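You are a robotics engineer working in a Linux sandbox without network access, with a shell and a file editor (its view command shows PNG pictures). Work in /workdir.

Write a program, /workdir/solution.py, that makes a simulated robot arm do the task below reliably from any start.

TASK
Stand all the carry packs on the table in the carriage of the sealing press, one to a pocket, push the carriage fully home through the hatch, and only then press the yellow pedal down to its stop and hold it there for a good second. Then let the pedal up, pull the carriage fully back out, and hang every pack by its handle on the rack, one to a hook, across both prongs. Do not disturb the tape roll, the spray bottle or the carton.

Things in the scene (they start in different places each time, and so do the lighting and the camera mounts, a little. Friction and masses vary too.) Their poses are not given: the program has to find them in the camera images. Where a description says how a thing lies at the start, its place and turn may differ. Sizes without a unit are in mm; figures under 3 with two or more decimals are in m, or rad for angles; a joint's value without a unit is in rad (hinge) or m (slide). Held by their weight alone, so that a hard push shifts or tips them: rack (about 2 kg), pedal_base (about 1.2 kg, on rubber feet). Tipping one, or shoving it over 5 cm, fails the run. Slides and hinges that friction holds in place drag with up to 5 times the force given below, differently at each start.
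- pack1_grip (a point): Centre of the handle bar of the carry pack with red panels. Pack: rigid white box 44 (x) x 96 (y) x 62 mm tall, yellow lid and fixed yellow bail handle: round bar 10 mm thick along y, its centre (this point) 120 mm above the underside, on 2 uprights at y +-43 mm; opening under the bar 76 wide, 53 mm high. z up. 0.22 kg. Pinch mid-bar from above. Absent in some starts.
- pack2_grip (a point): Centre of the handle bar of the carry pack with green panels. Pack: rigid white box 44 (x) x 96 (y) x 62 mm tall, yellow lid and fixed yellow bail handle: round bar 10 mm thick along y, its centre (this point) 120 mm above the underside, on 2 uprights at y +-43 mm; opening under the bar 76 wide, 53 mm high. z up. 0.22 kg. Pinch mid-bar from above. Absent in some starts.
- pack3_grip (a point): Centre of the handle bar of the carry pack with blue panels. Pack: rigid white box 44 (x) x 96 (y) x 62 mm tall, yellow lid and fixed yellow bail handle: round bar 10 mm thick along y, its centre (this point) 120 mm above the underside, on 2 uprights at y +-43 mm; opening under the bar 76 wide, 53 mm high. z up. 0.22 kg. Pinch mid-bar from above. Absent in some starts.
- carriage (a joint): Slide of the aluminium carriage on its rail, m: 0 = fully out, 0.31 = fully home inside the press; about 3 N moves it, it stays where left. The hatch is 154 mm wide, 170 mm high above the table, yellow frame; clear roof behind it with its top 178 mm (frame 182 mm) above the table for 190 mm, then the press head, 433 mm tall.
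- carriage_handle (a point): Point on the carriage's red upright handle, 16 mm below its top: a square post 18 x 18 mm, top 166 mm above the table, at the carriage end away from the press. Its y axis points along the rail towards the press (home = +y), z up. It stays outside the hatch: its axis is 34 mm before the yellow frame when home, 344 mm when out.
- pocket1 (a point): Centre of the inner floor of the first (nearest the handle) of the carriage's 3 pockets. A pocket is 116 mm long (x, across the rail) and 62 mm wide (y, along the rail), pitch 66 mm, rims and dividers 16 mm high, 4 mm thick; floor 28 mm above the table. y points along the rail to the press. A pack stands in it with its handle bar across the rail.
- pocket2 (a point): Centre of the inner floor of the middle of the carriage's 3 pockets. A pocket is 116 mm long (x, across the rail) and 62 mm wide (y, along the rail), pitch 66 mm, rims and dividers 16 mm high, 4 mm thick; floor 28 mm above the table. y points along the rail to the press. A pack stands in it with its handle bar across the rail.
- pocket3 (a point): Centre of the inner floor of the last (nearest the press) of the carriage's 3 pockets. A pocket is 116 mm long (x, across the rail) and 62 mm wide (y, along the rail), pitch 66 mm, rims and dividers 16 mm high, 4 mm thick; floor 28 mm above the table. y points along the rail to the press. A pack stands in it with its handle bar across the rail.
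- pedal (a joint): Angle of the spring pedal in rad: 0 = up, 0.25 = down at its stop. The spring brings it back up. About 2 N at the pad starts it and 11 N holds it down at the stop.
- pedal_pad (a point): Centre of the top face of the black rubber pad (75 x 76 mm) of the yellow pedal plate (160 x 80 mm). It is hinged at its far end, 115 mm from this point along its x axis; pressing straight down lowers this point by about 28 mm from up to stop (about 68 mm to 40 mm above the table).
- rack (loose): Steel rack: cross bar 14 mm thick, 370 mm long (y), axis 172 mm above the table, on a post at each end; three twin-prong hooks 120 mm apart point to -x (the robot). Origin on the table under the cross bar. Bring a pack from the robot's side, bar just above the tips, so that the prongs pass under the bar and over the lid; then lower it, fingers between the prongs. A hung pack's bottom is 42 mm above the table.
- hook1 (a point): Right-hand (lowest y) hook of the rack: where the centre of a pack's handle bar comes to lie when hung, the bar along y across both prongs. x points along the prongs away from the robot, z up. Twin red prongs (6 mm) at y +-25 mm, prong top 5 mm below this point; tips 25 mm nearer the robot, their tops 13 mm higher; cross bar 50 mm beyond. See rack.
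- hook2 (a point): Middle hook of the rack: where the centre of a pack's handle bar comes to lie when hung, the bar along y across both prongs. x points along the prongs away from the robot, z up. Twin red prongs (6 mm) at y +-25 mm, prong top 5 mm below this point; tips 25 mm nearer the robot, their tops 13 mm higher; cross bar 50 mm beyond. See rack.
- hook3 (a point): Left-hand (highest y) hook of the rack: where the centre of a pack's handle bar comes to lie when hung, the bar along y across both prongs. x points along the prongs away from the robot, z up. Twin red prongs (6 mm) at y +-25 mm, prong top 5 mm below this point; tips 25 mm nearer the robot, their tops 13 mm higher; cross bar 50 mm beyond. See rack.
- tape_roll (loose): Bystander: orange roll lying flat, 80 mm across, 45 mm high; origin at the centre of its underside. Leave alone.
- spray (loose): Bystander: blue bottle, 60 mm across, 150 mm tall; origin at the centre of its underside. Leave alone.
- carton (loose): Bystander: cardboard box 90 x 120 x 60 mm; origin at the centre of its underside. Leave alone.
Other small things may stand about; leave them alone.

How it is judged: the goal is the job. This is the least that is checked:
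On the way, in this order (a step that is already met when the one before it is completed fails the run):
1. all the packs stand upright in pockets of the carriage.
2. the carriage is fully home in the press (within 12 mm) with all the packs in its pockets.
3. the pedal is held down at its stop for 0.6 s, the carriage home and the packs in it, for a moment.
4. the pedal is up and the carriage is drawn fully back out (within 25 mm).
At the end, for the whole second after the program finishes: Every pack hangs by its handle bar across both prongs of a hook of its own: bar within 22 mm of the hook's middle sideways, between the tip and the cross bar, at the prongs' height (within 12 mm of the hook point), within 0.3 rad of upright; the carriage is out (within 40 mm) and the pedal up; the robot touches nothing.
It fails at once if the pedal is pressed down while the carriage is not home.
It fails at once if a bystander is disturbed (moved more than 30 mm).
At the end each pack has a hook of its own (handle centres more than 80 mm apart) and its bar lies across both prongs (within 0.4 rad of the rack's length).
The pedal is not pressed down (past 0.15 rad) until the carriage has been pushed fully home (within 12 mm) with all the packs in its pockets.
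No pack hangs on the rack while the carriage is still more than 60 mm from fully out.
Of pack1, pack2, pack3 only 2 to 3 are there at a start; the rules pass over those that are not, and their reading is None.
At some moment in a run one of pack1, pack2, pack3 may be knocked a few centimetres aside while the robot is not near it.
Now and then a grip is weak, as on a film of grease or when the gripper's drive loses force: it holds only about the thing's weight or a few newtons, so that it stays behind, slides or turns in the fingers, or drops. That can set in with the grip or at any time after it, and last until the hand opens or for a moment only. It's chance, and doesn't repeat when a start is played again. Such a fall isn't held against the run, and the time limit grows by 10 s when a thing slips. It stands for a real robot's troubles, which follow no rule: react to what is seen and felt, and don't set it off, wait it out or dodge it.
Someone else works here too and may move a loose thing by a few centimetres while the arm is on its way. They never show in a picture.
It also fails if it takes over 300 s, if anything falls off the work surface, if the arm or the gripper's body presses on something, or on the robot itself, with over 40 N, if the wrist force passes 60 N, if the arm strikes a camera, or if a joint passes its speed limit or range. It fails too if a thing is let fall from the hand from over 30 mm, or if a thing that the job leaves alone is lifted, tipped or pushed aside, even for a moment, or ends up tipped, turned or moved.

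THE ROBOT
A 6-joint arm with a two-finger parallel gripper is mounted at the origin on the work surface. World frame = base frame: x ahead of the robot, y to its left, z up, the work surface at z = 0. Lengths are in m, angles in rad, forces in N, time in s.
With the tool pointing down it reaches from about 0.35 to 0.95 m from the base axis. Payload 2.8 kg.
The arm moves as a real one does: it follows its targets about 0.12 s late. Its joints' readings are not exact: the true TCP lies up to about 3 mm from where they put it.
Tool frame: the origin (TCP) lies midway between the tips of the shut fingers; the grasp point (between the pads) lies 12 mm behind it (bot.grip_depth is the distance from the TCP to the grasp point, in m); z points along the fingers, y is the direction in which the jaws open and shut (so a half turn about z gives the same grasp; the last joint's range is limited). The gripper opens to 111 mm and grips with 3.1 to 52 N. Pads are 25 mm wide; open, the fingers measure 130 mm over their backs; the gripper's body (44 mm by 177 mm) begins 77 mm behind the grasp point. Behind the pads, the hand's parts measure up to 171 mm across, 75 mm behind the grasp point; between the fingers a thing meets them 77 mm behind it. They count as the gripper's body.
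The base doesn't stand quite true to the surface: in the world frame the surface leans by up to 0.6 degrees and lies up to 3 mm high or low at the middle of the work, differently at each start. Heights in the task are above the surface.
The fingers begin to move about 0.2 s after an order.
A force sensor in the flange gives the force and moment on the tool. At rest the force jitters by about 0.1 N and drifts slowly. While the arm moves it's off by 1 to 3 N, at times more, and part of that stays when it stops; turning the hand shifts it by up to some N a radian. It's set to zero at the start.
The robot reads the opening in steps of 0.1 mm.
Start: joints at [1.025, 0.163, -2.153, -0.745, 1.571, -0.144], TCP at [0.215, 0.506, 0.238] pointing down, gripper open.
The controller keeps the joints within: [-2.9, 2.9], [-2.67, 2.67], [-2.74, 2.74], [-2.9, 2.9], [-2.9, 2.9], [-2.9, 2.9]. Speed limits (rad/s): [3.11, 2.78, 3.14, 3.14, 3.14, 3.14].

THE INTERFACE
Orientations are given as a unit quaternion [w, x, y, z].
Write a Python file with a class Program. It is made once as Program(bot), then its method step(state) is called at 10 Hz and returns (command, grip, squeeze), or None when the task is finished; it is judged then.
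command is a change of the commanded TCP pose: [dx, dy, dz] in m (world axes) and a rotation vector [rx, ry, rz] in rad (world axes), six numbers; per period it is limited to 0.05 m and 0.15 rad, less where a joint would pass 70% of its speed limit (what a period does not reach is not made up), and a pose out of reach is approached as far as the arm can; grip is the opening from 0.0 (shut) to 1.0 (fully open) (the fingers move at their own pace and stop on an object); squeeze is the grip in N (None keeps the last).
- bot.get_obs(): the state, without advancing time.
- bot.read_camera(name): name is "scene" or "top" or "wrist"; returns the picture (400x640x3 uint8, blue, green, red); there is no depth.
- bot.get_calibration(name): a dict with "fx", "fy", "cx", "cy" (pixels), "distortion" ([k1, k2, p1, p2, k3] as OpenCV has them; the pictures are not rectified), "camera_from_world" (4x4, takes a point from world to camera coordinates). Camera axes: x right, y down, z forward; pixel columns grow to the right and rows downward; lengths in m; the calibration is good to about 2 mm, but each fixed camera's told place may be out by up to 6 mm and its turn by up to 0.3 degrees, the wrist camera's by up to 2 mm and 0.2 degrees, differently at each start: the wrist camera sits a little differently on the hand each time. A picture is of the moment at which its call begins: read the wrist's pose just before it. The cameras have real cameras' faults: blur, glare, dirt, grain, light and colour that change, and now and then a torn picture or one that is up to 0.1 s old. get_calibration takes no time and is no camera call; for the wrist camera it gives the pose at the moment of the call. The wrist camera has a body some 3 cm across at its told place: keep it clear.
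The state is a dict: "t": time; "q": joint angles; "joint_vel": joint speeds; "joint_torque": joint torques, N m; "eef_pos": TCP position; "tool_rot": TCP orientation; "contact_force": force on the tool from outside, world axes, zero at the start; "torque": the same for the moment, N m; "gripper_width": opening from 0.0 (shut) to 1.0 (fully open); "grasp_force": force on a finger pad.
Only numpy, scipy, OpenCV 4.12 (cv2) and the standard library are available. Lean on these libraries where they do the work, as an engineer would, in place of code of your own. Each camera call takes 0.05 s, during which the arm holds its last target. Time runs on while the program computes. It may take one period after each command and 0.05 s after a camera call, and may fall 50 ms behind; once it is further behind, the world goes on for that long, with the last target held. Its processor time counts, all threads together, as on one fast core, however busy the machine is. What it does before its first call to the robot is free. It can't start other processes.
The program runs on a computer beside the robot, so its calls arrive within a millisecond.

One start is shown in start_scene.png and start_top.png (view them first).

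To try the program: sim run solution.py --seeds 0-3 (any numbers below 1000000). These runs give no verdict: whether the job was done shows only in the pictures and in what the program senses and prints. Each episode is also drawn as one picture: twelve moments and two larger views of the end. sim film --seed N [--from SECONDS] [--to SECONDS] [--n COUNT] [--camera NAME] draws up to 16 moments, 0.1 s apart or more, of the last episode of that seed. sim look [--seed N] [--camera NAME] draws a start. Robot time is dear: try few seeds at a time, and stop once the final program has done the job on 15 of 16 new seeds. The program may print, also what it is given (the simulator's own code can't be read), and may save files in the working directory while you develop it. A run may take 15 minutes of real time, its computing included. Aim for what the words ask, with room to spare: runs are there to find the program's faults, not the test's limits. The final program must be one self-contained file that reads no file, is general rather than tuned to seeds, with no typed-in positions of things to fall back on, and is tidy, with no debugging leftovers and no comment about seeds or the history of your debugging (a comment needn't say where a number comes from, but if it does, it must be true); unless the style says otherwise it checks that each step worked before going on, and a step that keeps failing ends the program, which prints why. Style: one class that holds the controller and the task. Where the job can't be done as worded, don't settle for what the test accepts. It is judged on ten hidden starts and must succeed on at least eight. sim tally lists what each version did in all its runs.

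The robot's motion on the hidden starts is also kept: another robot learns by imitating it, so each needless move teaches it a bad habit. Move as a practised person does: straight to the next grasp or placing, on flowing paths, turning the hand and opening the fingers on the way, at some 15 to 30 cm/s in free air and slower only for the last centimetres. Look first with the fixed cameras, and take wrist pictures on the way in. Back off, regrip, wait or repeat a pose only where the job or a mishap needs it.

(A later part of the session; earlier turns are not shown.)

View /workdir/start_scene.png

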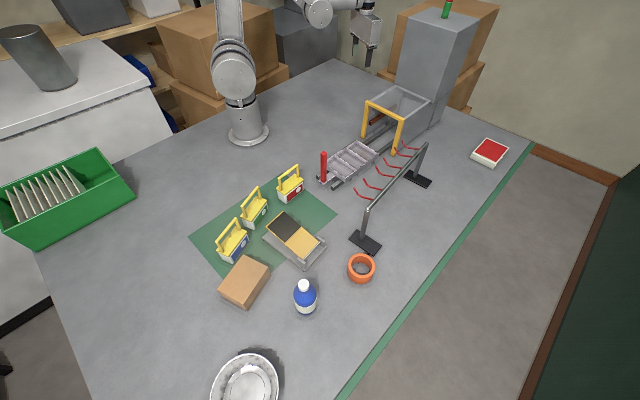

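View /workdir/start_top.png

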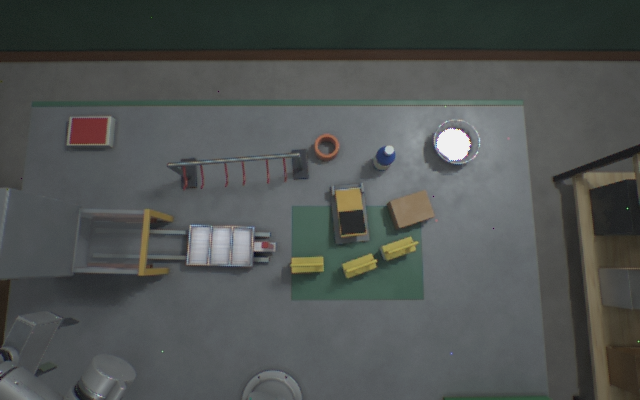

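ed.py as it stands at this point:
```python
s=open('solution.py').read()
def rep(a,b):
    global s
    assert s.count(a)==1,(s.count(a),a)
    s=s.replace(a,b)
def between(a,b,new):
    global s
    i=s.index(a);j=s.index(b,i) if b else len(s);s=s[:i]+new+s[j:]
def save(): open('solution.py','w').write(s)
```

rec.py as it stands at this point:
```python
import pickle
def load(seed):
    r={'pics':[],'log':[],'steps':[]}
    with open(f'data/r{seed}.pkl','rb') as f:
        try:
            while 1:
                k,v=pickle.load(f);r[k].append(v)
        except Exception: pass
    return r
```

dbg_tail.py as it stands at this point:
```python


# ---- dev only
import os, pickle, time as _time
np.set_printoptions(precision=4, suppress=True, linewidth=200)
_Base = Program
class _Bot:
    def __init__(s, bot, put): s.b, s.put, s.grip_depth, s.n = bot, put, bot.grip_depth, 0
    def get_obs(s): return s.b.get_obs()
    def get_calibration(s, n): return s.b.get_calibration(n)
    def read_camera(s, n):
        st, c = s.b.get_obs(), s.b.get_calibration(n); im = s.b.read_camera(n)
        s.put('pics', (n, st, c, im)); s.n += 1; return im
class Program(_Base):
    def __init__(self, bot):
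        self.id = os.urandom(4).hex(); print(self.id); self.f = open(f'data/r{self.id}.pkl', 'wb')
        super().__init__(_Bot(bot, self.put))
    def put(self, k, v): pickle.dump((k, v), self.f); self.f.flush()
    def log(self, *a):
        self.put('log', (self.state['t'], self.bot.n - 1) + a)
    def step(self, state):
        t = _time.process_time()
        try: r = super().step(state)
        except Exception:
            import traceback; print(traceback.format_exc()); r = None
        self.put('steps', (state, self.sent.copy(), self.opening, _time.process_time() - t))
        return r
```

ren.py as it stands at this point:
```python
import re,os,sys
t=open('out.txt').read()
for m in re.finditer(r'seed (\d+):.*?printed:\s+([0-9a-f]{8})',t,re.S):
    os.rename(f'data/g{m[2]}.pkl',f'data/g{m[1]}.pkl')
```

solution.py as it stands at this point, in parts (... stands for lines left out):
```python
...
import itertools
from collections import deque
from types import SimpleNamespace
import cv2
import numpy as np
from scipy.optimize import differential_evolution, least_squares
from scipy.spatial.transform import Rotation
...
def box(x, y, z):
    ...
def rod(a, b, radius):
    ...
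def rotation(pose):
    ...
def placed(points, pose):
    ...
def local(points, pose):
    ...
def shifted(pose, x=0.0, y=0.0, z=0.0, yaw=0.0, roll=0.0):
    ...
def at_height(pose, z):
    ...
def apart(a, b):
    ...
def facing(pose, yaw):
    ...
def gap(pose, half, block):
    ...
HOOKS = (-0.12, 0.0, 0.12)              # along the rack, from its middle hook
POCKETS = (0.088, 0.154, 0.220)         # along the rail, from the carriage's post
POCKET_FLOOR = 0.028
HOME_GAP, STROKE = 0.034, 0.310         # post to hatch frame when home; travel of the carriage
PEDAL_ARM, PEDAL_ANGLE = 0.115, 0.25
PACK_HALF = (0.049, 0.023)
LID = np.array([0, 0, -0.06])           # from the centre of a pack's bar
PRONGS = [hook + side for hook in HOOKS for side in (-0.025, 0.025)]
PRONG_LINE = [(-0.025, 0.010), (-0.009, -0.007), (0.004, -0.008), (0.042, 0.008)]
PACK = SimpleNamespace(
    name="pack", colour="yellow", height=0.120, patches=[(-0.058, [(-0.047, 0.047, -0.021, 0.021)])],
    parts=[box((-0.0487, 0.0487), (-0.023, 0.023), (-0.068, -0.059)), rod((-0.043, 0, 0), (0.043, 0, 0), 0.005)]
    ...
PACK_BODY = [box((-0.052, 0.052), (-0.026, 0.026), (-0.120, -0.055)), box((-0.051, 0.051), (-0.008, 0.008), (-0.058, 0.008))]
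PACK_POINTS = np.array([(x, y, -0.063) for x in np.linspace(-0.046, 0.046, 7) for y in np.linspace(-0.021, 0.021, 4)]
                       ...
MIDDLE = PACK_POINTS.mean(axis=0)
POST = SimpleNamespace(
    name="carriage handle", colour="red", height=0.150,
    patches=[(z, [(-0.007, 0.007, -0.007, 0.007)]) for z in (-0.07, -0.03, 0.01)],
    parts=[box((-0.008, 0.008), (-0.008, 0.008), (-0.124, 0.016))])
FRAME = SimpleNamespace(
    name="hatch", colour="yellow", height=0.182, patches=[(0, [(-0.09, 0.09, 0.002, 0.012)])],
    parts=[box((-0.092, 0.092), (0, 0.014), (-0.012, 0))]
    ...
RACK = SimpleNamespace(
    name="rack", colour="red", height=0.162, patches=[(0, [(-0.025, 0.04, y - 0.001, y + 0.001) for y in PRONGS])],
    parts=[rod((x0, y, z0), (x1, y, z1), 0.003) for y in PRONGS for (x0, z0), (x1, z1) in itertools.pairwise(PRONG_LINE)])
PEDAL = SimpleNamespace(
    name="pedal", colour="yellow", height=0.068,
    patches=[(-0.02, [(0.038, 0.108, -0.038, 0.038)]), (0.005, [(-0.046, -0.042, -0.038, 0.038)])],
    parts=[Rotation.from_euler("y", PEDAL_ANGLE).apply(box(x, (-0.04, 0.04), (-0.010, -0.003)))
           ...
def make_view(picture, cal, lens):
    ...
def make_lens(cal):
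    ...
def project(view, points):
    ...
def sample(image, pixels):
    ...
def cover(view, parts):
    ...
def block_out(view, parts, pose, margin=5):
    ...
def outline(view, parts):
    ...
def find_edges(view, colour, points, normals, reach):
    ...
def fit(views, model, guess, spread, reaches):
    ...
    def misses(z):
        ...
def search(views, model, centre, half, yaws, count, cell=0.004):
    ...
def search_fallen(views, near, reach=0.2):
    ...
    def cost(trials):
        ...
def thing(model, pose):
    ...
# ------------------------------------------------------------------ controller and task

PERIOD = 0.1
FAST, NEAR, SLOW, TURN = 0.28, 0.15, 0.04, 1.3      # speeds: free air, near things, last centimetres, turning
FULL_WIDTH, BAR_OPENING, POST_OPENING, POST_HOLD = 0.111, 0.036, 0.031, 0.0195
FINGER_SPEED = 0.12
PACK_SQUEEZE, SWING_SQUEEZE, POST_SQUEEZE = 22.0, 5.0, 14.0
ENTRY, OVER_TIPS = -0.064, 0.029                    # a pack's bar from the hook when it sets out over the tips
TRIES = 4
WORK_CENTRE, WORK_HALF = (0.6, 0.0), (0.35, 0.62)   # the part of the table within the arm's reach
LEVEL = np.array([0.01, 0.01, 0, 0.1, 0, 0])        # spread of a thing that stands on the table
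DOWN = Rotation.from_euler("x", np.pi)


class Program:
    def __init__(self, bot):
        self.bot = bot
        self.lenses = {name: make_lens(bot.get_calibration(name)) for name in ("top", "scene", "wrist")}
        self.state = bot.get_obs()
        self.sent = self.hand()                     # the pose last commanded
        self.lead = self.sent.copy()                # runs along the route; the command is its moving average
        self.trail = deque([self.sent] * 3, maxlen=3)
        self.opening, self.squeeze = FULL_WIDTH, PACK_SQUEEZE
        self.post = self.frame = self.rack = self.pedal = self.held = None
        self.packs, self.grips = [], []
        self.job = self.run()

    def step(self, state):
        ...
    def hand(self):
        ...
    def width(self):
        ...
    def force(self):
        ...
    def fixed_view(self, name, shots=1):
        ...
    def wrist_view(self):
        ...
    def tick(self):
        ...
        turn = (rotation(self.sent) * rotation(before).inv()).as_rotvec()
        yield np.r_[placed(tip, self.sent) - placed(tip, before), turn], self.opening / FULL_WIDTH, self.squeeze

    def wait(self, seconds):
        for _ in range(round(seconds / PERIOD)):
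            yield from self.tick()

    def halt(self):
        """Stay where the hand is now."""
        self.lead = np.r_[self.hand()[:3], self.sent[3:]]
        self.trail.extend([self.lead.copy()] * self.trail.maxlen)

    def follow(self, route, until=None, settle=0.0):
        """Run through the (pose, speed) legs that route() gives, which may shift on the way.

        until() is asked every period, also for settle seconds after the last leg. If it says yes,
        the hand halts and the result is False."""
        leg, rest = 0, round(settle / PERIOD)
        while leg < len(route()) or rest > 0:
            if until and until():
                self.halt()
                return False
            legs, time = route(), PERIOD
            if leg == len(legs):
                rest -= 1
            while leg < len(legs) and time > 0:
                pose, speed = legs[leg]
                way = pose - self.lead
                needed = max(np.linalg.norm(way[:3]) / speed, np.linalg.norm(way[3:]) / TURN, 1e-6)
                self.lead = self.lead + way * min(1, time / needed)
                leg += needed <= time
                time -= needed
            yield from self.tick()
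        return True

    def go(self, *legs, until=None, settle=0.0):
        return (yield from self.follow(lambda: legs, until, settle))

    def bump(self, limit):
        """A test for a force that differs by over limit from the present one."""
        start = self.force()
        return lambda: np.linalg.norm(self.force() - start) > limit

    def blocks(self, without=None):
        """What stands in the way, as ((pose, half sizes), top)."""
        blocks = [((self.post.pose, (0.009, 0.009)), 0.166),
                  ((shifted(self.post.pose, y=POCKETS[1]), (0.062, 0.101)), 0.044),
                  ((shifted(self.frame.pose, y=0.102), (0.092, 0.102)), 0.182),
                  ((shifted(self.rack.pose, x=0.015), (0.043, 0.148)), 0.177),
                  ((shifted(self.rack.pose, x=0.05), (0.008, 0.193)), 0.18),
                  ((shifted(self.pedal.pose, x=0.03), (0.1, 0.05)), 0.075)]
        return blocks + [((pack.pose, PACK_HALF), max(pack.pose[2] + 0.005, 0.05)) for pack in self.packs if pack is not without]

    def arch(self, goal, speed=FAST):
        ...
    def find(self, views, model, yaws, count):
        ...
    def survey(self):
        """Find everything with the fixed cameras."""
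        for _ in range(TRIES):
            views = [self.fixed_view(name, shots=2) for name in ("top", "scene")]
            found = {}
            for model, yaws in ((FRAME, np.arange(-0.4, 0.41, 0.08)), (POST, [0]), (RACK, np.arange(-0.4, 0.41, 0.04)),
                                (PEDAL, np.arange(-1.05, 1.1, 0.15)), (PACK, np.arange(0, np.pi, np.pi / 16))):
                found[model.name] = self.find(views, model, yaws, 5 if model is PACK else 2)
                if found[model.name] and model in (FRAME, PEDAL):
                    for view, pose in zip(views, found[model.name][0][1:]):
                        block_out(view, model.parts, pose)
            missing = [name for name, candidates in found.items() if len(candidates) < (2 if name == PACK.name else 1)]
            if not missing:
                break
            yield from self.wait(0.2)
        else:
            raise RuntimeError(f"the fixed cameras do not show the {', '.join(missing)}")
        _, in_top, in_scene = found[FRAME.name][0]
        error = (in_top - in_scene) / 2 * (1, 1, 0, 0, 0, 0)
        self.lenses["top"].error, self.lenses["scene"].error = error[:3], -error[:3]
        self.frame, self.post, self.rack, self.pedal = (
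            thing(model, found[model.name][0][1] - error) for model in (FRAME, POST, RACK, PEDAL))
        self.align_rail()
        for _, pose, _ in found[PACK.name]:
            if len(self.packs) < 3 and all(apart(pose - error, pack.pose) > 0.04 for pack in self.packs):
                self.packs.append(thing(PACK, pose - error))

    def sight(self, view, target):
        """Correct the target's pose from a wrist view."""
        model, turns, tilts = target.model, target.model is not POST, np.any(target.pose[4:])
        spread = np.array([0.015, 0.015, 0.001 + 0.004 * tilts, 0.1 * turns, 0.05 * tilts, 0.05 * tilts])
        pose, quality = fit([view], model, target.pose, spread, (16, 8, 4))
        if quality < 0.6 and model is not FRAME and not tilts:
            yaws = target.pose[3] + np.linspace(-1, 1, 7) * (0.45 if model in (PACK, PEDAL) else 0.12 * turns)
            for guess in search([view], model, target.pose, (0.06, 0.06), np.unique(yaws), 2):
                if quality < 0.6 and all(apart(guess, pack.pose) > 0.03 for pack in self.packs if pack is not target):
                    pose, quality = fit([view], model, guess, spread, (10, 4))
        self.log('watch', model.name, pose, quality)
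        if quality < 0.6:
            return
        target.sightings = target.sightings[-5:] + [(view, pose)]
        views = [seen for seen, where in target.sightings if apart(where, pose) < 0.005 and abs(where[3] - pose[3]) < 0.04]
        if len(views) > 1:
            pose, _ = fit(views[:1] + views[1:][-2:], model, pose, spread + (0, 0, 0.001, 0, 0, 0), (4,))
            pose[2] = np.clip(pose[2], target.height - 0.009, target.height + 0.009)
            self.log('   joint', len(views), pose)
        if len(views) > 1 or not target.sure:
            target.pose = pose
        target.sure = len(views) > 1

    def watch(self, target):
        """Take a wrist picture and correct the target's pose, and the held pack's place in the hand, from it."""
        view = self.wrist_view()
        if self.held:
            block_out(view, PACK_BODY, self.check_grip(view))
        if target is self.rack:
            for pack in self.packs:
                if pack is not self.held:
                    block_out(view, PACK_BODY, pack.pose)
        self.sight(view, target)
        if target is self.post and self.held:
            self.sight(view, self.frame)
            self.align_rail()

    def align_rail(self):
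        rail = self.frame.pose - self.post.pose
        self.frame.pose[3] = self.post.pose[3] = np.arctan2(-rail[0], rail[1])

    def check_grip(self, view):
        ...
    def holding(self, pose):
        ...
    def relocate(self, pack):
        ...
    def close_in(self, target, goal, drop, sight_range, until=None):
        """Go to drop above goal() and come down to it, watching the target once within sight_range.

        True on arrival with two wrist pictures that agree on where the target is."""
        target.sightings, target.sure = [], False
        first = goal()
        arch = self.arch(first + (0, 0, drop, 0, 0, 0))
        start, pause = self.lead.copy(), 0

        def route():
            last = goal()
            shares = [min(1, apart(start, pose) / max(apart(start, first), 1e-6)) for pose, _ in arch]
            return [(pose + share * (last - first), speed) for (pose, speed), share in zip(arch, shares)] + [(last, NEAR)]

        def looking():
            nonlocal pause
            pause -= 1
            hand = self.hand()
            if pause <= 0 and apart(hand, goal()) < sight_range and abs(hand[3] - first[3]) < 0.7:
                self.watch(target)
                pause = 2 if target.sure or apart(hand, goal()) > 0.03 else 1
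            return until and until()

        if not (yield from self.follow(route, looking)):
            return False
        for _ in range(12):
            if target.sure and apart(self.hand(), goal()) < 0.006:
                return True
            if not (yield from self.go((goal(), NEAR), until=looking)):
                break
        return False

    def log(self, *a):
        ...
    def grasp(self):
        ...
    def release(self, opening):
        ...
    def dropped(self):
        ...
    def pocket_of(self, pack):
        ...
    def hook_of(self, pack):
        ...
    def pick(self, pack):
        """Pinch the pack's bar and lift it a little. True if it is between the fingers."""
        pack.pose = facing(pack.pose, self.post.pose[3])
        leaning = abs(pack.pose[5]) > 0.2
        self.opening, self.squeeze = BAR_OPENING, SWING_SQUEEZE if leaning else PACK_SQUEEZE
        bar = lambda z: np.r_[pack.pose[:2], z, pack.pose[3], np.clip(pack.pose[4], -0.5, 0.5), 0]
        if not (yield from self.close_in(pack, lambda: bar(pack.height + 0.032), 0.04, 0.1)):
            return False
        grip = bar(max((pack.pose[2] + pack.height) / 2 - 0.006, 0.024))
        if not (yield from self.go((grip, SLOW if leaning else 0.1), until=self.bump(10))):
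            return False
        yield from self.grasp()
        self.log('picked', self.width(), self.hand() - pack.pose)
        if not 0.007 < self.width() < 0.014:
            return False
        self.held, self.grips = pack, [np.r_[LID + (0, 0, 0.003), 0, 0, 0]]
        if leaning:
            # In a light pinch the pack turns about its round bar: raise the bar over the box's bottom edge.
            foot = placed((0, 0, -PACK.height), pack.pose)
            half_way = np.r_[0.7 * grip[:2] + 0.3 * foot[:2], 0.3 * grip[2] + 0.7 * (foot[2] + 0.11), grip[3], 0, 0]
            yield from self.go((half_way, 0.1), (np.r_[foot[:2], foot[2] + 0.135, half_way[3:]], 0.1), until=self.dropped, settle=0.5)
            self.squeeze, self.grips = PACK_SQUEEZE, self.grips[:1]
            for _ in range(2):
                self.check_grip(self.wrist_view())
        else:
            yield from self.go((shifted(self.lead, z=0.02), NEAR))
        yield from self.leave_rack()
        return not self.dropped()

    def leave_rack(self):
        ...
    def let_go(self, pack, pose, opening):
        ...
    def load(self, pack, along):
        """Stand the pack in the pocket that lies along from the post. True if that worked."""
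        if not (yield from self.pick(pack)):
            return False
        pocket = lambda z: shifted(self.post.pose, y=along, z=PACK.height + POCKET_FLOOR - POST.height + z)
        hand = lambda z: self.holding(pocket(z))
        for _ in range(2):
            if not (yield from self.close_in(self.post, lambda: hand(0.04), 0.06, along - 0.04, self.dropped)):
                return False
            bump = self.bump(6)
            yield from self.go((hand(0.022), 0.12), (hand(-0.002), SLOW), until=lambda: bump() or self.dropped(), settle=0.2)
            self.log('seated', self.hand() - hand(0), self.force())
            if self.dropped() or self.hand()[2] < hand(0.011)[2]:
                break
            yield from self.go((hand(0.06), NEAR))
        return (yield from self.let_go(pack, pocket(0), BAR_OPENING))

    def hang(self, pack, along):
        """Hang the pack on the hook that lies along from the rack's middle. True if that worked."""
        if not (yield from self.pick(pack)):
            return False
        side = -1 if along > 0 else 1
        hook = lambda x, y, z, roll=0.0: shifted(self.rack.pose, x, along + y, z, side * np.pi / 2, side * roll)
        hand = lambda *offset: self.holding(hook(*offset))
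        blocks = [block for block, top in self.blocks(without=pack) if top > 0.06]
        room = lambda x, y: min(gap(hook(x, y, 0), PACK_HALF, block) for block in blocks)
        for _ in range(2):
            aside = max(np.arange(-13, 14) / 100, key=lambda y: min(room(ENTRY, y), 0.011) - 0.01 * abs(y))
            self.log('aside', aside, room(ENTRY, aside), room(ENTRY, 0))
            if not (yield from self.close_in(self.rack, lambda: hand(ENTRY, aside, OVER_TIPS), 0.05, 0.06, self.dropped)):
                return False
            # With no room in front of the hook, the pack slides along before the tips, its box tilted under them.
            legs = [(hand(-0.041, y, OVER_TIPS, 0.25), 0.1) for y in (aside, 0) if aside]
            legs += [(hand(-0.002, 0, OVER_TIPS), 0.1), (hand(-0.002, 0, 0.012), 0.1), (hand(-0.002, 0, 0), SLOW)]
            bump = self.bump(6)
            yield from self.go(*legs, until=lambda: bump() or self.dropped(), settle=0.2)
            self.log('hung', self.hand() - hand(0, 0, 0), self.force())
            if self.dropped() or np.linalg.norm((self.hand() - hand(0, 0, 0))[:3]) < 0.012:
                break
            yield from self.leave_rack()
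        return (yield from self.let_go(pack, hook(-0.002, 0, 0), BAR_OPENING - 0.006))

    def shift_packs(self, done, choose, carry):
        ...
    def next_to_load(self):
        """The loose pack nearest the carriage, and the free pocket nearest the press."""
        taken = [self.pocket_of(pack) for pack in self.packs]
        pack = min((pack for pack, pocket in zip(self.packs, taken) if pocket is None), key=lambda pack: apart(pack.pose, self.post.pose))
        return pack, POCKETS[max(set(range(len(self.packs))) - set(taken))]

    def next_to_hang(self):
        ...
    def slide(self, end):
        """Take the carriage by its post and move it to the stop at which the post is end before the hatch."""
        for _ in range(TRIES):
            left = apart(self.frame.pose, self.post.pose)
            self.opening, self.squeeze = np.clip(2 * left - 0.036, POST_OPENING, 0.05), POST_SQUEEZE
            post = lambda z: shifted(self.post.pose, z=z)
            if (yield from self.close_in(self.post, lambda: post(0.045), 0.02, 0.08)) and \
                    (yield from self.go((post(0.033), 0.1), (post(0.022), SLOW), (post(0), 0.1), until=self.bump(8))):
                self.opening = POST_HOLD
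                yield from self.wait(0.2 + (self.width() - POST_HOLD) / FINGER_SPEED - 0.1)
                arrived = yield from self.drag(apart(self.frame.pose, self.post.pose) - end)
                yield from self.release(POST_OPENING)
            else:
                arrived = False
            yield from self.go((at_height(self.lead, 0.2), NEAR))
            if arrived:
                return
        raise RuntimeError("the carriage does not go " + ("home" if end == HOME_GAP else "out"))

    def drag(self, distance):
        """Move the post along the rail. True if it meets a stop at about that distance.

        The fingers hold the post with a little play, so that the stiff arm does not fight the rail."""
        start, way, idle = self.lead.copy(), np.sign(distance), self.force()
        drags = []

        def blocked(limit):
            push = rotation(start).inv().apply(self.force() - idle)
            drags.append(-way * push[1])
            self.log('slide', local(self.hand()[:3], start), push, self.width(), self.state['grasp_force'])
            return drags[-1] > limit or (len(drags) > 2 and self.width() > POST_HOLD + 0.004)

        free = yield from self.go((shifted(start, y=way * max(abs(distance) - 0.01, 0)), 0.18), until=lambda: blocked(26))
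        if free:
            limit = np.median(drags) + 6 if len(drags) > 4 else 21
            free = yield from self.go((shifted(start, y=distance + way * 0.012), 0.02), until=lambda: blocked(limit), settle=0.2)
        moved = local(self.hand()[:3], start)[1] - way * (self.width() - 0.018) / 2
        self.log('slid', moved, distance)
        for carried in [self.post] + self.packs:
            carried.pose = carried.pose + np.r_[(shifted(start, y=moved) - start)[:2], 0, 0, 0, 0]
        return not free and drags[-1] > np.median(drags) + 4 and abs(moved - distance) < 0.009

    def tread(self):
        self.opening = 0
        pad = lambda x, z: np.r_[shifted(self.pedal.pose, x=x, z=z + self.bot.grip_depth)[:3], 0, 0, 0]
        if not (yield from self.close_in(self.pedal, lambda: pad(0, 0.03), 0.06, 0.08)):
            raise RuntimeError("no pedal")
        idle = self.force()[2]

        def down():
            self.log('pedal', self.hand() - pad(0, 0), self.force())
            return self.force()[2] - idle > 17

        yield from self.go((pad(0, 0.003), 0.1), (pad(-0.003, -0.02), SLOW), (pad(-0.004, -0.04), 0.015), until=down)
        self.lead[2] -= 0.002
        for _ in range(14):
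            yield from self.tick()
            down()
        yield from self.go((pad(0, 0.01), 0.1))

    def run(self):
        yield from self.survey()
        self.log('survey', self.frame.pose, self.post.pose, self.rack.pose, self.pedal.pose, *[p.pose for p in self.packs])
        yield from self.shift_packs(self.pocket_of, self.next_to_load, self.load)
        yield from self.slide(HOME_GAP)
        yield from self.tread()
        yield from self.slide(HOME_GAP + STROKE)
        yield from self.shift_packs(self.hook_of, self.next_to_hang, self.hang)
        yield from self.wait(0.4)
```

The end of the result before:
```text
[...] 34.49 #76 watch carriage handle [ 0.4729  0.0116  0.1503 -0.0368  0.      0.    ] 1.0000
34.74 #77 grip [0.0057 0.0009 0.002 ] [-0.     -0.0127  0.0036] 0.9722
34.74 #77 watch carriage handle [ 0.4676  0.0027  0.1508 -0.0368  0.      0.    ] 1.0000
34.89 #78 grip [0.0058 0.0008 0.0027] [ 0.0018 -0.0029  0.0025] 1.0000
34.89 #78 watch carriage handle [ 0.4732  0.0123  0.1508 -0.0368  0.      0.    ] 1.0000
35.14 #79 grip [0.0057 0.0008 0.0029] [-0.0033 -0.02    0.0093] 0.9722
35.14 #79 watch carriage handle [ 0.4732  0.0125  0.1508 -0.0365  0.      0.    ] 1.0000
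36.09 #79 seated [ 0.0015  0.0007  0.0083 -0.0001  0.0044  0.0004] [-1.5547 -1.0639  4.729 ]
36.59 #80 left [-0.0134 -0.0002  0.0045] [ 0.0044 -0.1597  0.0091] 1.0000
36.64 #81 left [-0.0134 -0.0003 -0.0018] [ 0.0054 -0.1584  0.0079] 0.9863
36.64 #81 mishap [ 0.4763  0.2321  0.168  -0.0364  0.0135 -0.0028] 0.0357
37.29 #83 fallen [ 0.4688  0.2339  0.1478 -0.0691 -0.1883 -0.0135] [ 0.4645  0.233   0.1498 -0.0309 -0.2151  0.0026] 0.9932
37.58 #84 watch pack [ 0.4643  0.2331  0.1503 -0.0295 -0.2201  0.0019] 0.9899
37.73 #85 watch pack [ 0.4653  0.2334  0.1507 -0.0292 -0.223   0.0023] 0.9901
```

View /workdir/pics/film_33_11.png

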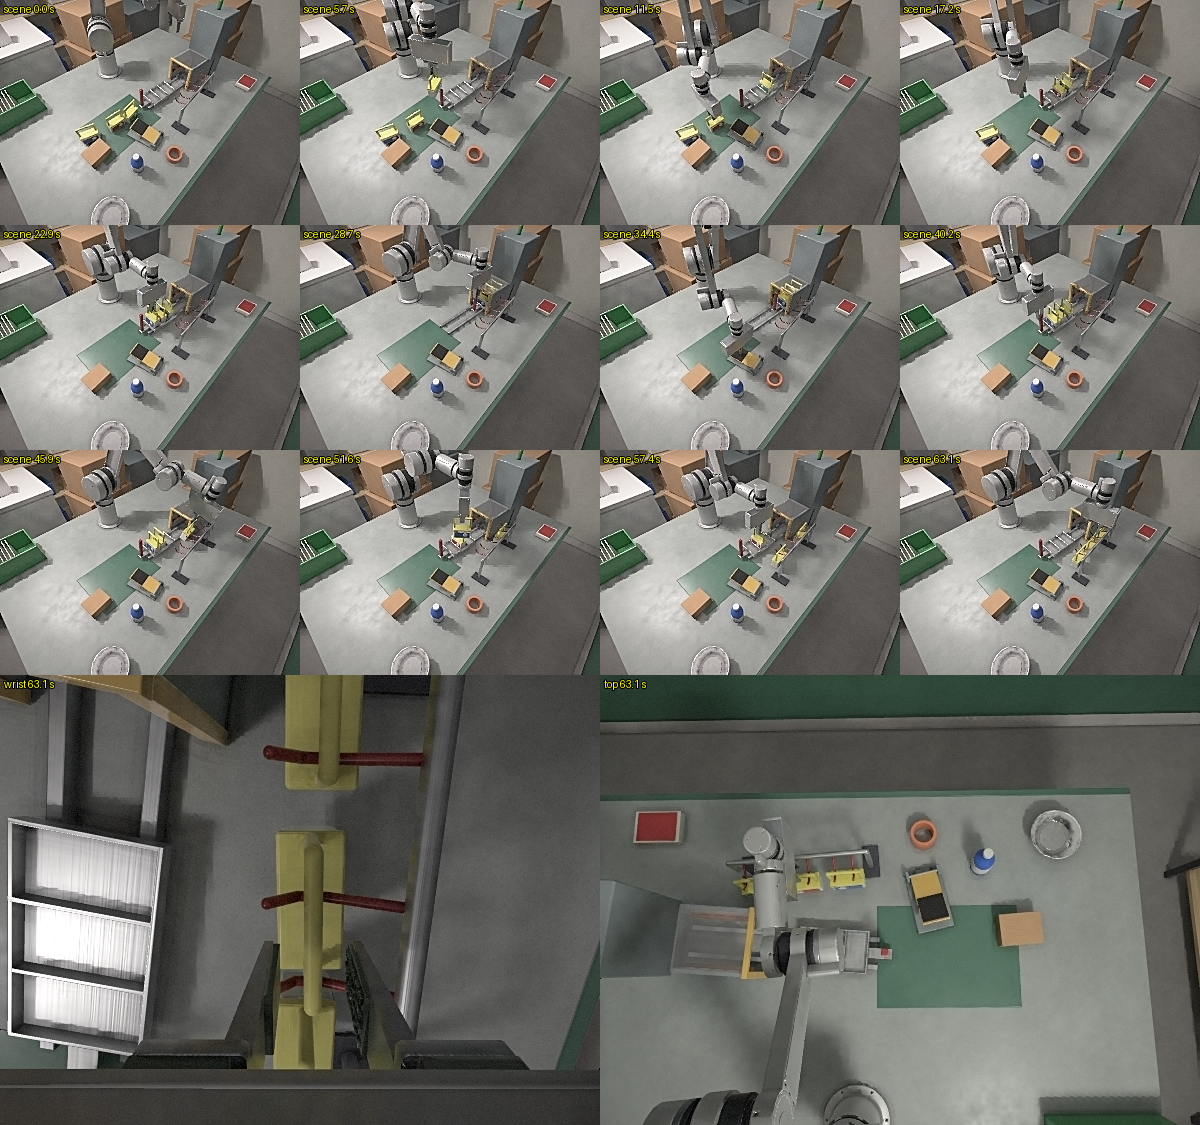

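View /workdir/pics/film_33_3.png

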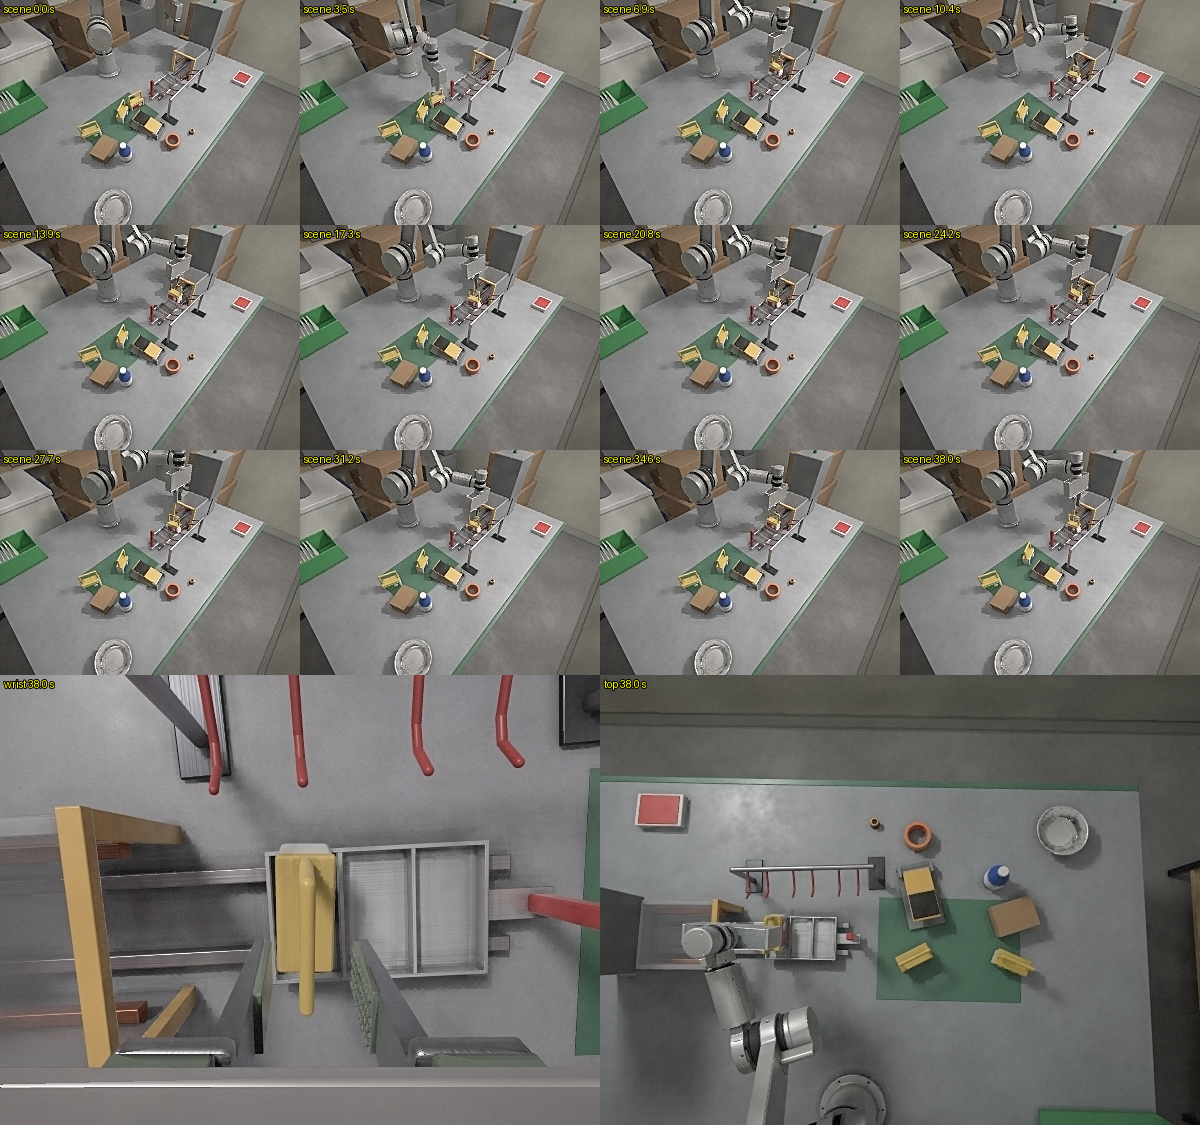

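```bash
cd /workdir; python3 - <<'E'
from ed import *
# frame: survey only, shifted once by the wrist's correction
rep('''        if target is self.post and self.held:
            self.sight(view, self.frame)
            self.align_rail()

    def align_rail(self):
        rail = self.frame.pose - self.post.pose
        self.frame.pose[3] = self.post.pose[3] = np.arctan2(-rail[0], rail[1])
''','''        if target is self.post and target.sure and len(target.sightings) > 2 and self.surveyed_post is not None:
            self.register()

    def register(self):
        """Take the fixed cameras' error and the table's height from where the wrist camera finds the post."""
        correction = np.r_[(self.post.pose - self.surveyed_post)[:3], 0, 0, 0]
        self.surveyed_post = None
        if np.hypot(*correction[:2]) < 0.015:
            for name in ("top", "scene"):
                self.lenses[name].error -= correction[:3]
            for known in [self.frame, self.rack, self.pedal] + self.packs:
                known.pose, known.height = known.pose + correction, known.height + correction[2]

    def glance(self, targets):
        """See from above whether any of the targets has been moved since it was last seen."""
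        view = self.fixed_view("top")
        for target in targets:
            model, others = target.model, [pack for pack in self.packs if pack is not target]
            pose, quality = fit([view], model, target.pose, LEVEL, (4, 3))
            if quality < 0.7:
                yaws = target.pose[3] + np.linspace(-1, 1, 13) * (1.45 if model is PACK else 0.3)
                for guess in search([view], model, target.pose, (0.1, 0.1) if model is PACK else (0.05, 0.05), yaws, 3):
                    if quality < 0.7 and all(apart(guess, pack.pose) > 0.03 for pack in others):
                        pose, quality = fit([view], model, guess, LEVEL, (4, 3))
            self.log('glance', model.name, pose - target.pose, quality)
            if quality >= 0.7 and (apart(pose, target.pose) > 0.008 or abs(pose[3] - target.pose[3]) > 0.1):
                target.pose = pose
''')
rep("        self.align_rail()\n",'''        rail = self.frame.pose - self.post.pose
        self.frame.pose[3] = self.post.pose[3] = np.arctan2(-rail[0], rail[1])
        self.surveyed_post = self.post.pose
''')
rep("if quality < 0.6 and model is not FRAME and not tilts:","if quality < 0.6 and not tilts:")
rep("self.pedal = self.held = None","self.pedal = self.surveyed_post = self.held = None")
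# stopping
rep('''If it says yes,
        the hand halts and the result is False."""''','''If it says yes,
        the route is broken off and the result is False."""''')
rep('''                self.halt()
                return False
            legs''','''                return False
            legs''')
between("    def halt(","    def follow(",'''    def halt(self):
        """Stay where the hand is now, rather than catch up with the command. Always True."""
        self.lead = np.r_[self.hand()[:3], self.sent[3:]]
        self.trail.extend([self.lead.copy()] * self.trail.maxlen)
        return True

''')
rep('''"""A test for a force that differs by over limit from the present one."""''','''"""A test that halts the hand when the force differs by over limit from the present one."""''')
rep("self.force() - start) > limit","self.force() - start) > limit and self.halt()")
rep("return drags[-1] > limit or (len(drags) > 2 and self.width() > POST_HOLD + 0.004)","return (drags[-1] > limit or (len(drags) > 2 and self.width() > POST_HOLD + 0.004)) and self.halt()")
rep("max(abs(distance) - 0.01, 0)), 0.18)","max(abs(distance) - margin, 0)), 0.2)")
rep("way * 0.012), 0.02)","way * 0.014), 0.028)")
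rep("        drags = []\n","        drags, margin = [], 0.012 if way > 0 else 0.008\n")
rep("abs(moved - distance) < 0.009","abs(moved - distance) < 0.013")
rep("/ FINGER_SPEED - 0.1)","/ FINGER_SPEED)")
rep('''            if arrived:
                return''','''            if arrived:
                self.frame.pose = at_height(shifted(self.post.pose, y=end), self.frame.pose[2])
                return''')
# pick
rep("        pack.pose = facing(pack.pose, self.post.pose[3])\n",'''        last_joint_limit = np.arctan2(pack.pose[1], pack.pose[0]) + 2.5
        pack.pose = facing(pack.pose, min(self.lead[3] / 2, last_joint_limit - np.pi / 2))
''')
rep('''        if not (yield from self.pick(pack)):
            return False
        side =''','''        self.glance([self.rack])
        if not (yield from self.pick(pack)):
            return False
        side =''')
rep('''        taken = [self.pocket_of(pack) for pack in self.packs]
        pack = min(''','''        taken = [self.pocket_of(pack) for pack in self.packs]
        if self.surveyed_post is None:
            self.glance([pack for pack, pocket in zip(self.packs, taken) if pocket is None and not np.any(pack.pose[4:])])
        pack = min(''')
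between("            if not (yield from self.close_in(self.rack","            bump = self.bump(6)\n            yield from self.go(*legs",'''            over = OVER_TIPS + 0.004 * bool(aside)
            if not (yield from self.close_in(self.rack, lambda: hand(ENTRY, aside, over), 0.05, 0.06, self.dropped)):
                return False
            # With no room in front of the hook, the pack slides along just before the tips with its lid under
            # them. Where even that is tight, its box is tilted further under them.
            tilt = 0.2 * (room(-0.040, 0, blocks[:2] + blocks[5:]) < 0.008)
            legs = [(hand(-0.040 - 0.02 * tilt, y, over, tilt), 0.08) for y in (aside, 0) if aside]
            legs += [(hand(-0.002, 0, OVER_TIPS), 0.1), (hand(-0.002, 0, 0.012), 0.1), (hand(-0.002, 0, 0), SLOW)]
''')
between("        blocks = [block for block, top in self.blocks(without=pack) if top > 0.06]","            self.log('aside'",'''        blocks = [block for block, top in self.blocks(without=pack, rack=False) if top > 0.06]
        room = lambda x, y: min(gap(hook(x, y, 0), PACK_HALF, block) for block in blocks)
        for _ in range(2):
            aside = max(np.arange(-13, 14) / 100, key=lambda y: min(room(ENTRY, y), 0.011) - 0.01 * abs(y))
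''')
rep("room(-0.040, 0, blocks[:2] + blocks[5:])","room(-0.040, 0)")
rep("room(ENTRY, 0))","room(ENTRY, 0), room(-.04,0))")
rep("-0.064, 0.029  ","-0.064, 0.032  ")
between("    def blocks(","    def arch(",'''    def blocks(self, without=None, rack=True):
        """What stands in the way, as ((pose, half sizes), top)."""
        blocks = [((self.post.pose, (0.009, 0.009)), 0.166),
                  ((shifted(self.post.pose, y=POCKETS[1]), (0.062, 0.101)), 0.044),
                  ((shifted(self.frame.pose, y=0.102), (0.092, 0.102)), 0.182),
                  ((shifted(self.pedal.pose, x=0.03), (0.1, 0.05)), 0.075)]
        if rack:
            blocks += [((shifted(self.rack.pose, x=0.015), (0.043, 0.148)), 0.177),
                       ((shifted(self.rack.pose, x=0.05), (0.008, 0.193)), 0.18)]
        for pack in self.packs:
            if pack is not without:
                body = placed(PACK_BODY[0], pack.pose)
                corners = local(np.vstack([body, pack.pose[:3]]), shifted(pack.pose))[:, :2]
                centre, half = (corners.max(axis=0) + corners.min(axis=0)) / 2, np.ptp(corners, axis=0) / 2 - 0.003
                blocks.append(((shifted(pack.pose, *centre), half), max(pack.pose[2] + 0.005, body[:, 2].max())))
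        return blocks

''')
between("    def tread(",None,'''    def tread(self):
        """Press the pedal to its stop with the shut fingers, hold it there, and let it up."""
        self.opening = 0
        self.glance([self.pedal])
        tall = [block for block, top in self.blocks() if top > 0.11]
        yaw = max((0, 0.4, 0.8), key=lambda yaw: min(
            [gap(np.r_[self.pedal.pose[:3], yaw, 0, 0], HAND_HALF, block) for block in tall] + [0.02]) - 0.001 * yaw)

        def pad(z):
            """The finger tips z above the raised pad, which draws away from its hinge as it goes down."""
            x, y = shifted(self.pedal.pose, x=0.23 * min(z, 0))[:2]
            return np.array([x, y, self.pedal.height + self.bot.grip_depth + z, yaw, 0, 0])

        def push():
            self.log('pedal', self.hand() - pad(0), self.force())
            return self.force()[2] - idle

        for _ in range(TRIES):
            if not (yield from self.close_in(self.pedal, lambda: pad(0.03), 0.06, 0.08)):
                yield from self.go((at_height(self.lead, 0.22), NEAR))
                continue
            idle = self.force()[2]
            free = yield from self.go((pad(0.006), 0.12), (pad(-0.018), SLOW), (pad(-0.042), 0.016),
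                                      until=lambda: push() > 15 and self.halt())
            stopped = not free and self.hand()[2] < pad(-0.018)[2]
            if stopped:
                self.lead[2] -= 0.0006
                for _ in range(round(PEDAL_HOLD / PERIOD)):
                    yield from self.tick()
                    self.lead[2] += np.clip(0.00002 * (push() - 18), -0.0002, 0.0002)
            yield from self.go((pad(0.0), 0.1), (pad(0.03), NEAR), until=lambda: push() and False)
            if stopped:
                return
        raise RuntimeError("the pedal cannot be found or does not go down to its stop")

    def clear_press_head(self, goal):
        """If the straight way from the start to goal grazes the tall press head, set off along the press first."""
        head = (shifted(self.frame.pose, y=0.34), (0.1, 0.15))
        if any(gap(np.r_[self.lead[:3] + share * (goal - self.lead)[:3], head[0][3:]], (0.1, 0.1), head) < 0.005
               for share in np.linspace(0, 1, 30)):
            beside = shifted(self.frame.pose, local(self.lead[:3], self.frame.pose)[0], 0.08)
            yield from self.go((np.r_[beside[:2], self.lead[2:]], FAST))

    def run(self):
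        yield from self.survey()
        self.log('survey', self.frame.pose, self.post.pose, self.rack.pose, self.pedal.pose, *[p.pose for p in self.packs])
        self.opening = BAR_OPENING
        yield from self.clear_press_head(self.next_to_load()[0].pose)
        yield from self.shift_packs(self.pocket_of, self.next_to_load, self.load)
        yield from self.slide(HOME_GAP)
        yield from self.tread()
        yield from self.slide(HOME_GAP + STROKE)
        yield from self.shift_packs(self.hook_of, self.next_to_hang, self.hang)
        yield from self.go((shifted(self.lead, z=0.02), NEAR), settle=0.3)
        self.wrist_view(), self.fixed_view("scene"), self.fixed_view("top")
        self.log('end', *[p.pose for p in self.packs])
''')
rep("TRIES = 4","HAND_HALF = (0.03, 0.089)\nPEDAL_HOLD = 1.3\nTRIES = 4")
save()
E
python3 - <<'E'
s=open('dbg_tail.py').read()
s=s.replace("def put(self, k, v): pickle.dump((k, v), self.f); self.f.flush()","""def put(self, k, v):
        if k == 'pics':
            name = f'data/p/{self.id}_{self.bot.n}.npy'; np.save(name, v[3]); v = v[:3] + (name,)
        pickle.dump((k, v), self.f); self.f.flush()""")
open('dbg_tail.py','w').write(s)
open('rec.py','w').write('''import pickle,numpy as np
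def load(seed,pics=True):
    r={'pics':[],'log':[],'steps':[]}
    with open(f'data/r{seed}.pkl','rb') as f:
        try:
            while 1:
                k,v=pickle.load(f)
                if k=='pics' and pics and isinstance(v[3],str): v=v[:3]+(np.load(v[3]),)
                r[k].append(v)
        except EOFError: pass
    return r
''')
E
cat > go.sh <<'E'
#!/bin/bash
cd /workdir; mkdir -p data/p; cat solution.py dbg_tail.py $2 > dbg.py; sim run dbg.py --seeds $1 > out.txt; python3 - <<'P'
import re,os,glob
t=open('out.txt').read()
left=[]
for blk in re.split(r'(?m)^(?=seed \d+:)',t):
    m=re.match(r'seed (\d+):',blk)
    if not m: continue
    i=re.search(r'(?m)^\s+([0-9a-f]{8})$',blk)
    if i: os.rename(f'data/r{i[1]}.pkl',f'data/r{m[1]}.pkl')
    else: left.append(m[1])
rest=[f for f in glob.glob('data/r*.pkl') if len(f)==18]
if len(left)==1 and len(rest)==1: os.rename(rest[0],f'data/r{left[0]}.pkl')
elif rest: print('unassigned',rest)
print(re.sub(r'seed \d+ drawn, picture: ','',re.sub(r'\(forces smoothed.*?limit\)','',re.sub(r'  printed:\s+[0-9a-f]{8}\n','',t))))
P
E
cat > sum.py <<'E'
import sys,numpy as np
from rec import load
np.set_printoptions(precision=1,suppress=True,linewidth=200)
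for seed in sys.argv[1:]:
    r=load(seed,False);print('==',seed,'maxcpu',sorted([round(s[3],2) for s in r['steps']])[-4:],'pics',len(r['pics']))
    for l in r['log']:
        t,n,k=l[:3];a=l[3:]
        if k in('seated','hung'): print(f'{t:.1f}',k,a[0][:3]*1e3,a[1],end=' ')
        elif k=='left': print('left',a[0]*1e3,(a[1]*100),f'{a[2]:.2f}')
        elif k=='slid': print(f'{t:.1f} slid {a[0]*1e3:.1f} {a[1]*1e3:.1f}')
        elif k=='aside': print('aside',np.array(a)*1e3,end=' ')
        elif k=='glance' and (a[2]<.7 or np.abs(a[1][:2]).max()>.006): print(f'{t:.1f} #{n} glance',a[0],a[1][:4]*1e3,f'{a[2]:.2f}')
        elif k=='watch' and a[2]<.6: print(f'{t:.1f} #{n} poor',a[0],f'{a[2]:.2f}')
        elif k=='grip' and (a[2]<.6 or abs(a[0][2]-.004)>.007 or np.abs(a[1]).max()>.07): print(f'{t:.1f} #{n} grip',a[0]*1e3,a[1]*100,f'{a[2]:.2f}')
        elif k=='mishap': print(f'{t:.1f} #{n} MISHAP',a[0]*1e3,a[1])
        elif k=='fallen': print(f'{t:.1f} #{n} fallen',a[1]*1e3,f'{a[2]:.2f}')
E
df -h /workdir | tail -1; ./go.sh 0,1,3,11; python3 sum.py 0 1 3 11
```

```text
/dev/vda        252G  2.1G   80G   3% /
seed 0: stopped at 36.20 s: the force at the wrist passed 60 N (36.2 s, 0.3 s of it while the program computed)
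  peaks : {'wrist_N': 63.45, 'joint_speed': 0.58}
seed 1: ran (65.33 s, 0.47 s of it while the program computed)
  peaks : {'wrist_N': 42.96, 'joint_speed': 0.59}; upsets: ['pack2 knocked at 50.5 s']
seed 3: ran (63.72 s, 0.22 s of it while the program computed)
  peaks : {'wrist_N': 46.27, 'joint_speed': 0.57}; upsets: ['pack1 was moved 25 mm at 2.2 s', 'pack3 knocked at 36.8 s']
seed 11: ran (40.2 s, 0.3 s of it while the program computed)
  peaks : {'wrist_N': 17.12, 'joint_speed': 0.57}
    Stopped at 38.9 s: the carriage does not go home
/workdir/pics/film_37_0.png
/workdir/pics/film_37_1.png
/workdir/pics/film_37_3.png
/workdir/pics/film_37_11.png
4 run

== 0 maxcpu [0.09, 0.1, 0.1, 0.45] pics 34
8.1 seated [1.5 0.4 3. ] [ 2.5 -7.4 21.4] left [2.6 0.1 7. ] [0.8 0.8 1.1] 1.00
15.4 seated [ 0.4  0.4 -0.5] [ 4.7 -7.7  7.5] left [ 1.5  0.3 -0.2] [1.1 1.1 0.7] 1.00
23.0 seated [ 0.   0.4 -0.8] [ 4.7 -9.2  6.5] left [-1.9  0.5 -0.9] [0.9 3.6 0.4] 1.00
27.9 slid 277.2 274.6
== 1 maxcpu [0.12, 0.14, 0.17, 0.59] pics 63
7.8 seated [0.8 2.2 7.1] [-12.   -3.8  26.8] left [2.2 2.4 6.7] [0.1 2.2 0.6] 1.00
14.2 #16 poor carriage handle 0.00
16.0 seated [ 0.8  0.4 -0.1] [-7.9 -2.3  9. ] left [1.8 0.7 0.4] [-0.1  1.   0.6] 1.00
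24.7 seated [ 0.7  0.1 -0.2] [-7.  -1.5  7.9] left [ 1.   0.7 -0. ] [ 0.7  0.4 -0.1] 1.00
29.7 slid 296.3 291.8
42.3 slid -311.6 -311.0
aside [  0.   80.9  80.9 104.9] 49.1 hung [-1.   0.5  2. ] [-8.1  7.5 -0.8] left [ 0.3  1.8 -2.2] [-1.6 -0.3 -0.1] 0.93
49.6 #44 glance rack [26.9 -8.6  0.  47.5] 0.40
aside [  0.  119.5 119.5 126.8] 56.2 hung [-1.   0.3  1.8] [ 2.   2.6 -1.6] left [ 2.5  2.1 -2. ] [1.2 1.  2.7] 0.91
56.7 #53 glance rack [ -7.4  42.6   0.  -30.2] 0.27
aside [ 0.  20.  20.  19.7] 62.8 hung [-1.1  0.4  1.8] [ 2.6  1.5 -2.7] left [ 1.5 -1.3 -3. ] [2.1 0.9 1.5] 0.88
== 3 maxcpu [0.1, 0.1, 0.11, 0.63] pics 64
7.8 seated [-0.   0.4 -0.9] [ 0.3 -2.1 -3.7] left [-3.5 -0.8  0.9] [1.  0.4 0.1] 1.00
14.9 seated [ 0.   0.1 -0.8] [-0.1 -2.5 -3.8] left [ 0.2 -0.4 -4.6] [1.4 0.8 0.3] 1.00
22.9 seated [-0.   0.3 -0.8] [ 0.6 -1.8 -2.2] left [-0.2 -0.2 -4. ] [1.3 0.1 0.3] 1.00
28.0 slid 306.0 304.8
40.7 slid -310.5 -309.9
aside [ 0.  19.1 19.1 19.6] 47.5 hung [-1.1  0.5  1.8] [-1.7 -3.1 -3.3] left [ 0.6 -1.7 -2.8] [ 0.3  0.8 -0.4] 0.91
aside [ 0.  32.8 32.8 56.8] 54.4 hung [-1.   0.1  1.7] [-0.3  0.3 -1.8] left [ 0.8 -0.5 -3. ] [ 0.5  1.7 -1.2] 0.95
aside [ 0.  21.4 21.4 21.2] 61.2 hung [-1.   0.3  1.8] [-0.2 -0.3 -3.3] left [ 0.6  0.2 -3.4] [ 0.6  1.2 -1. ] 0.92
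== 11 maxcpu [0.07, 0.11, 0.16, 0.7] pics 36
8.2 seated [1.5 0.7 0.7] [-5.8  0.4 16.8] left [2.  0.4 0.6] [-0.3 -0.2 -0.4] 1.00
8.8 #12 glance pack [14.9 39.6  0.  87.7] 0.26
15.3 seated [-0.   0.6 -0.9] [-2.1  1.9 -2.3] left [-0.7  1.  -0.6] [ 0.2 -1.  -0.3] 1.00
23.1 seated [-0.   0.4 -0.8] [-4.1  1.9  1.7] left [-0.7  0.5  0.3] [ 0.4 -2.1 -0.6] 1.00
28.3 slid 302.8 294.4
31.5 slid -19.0 -7.9
35.0 slid 23.8 13.1
38.2 slid -21.1 -10.0
```

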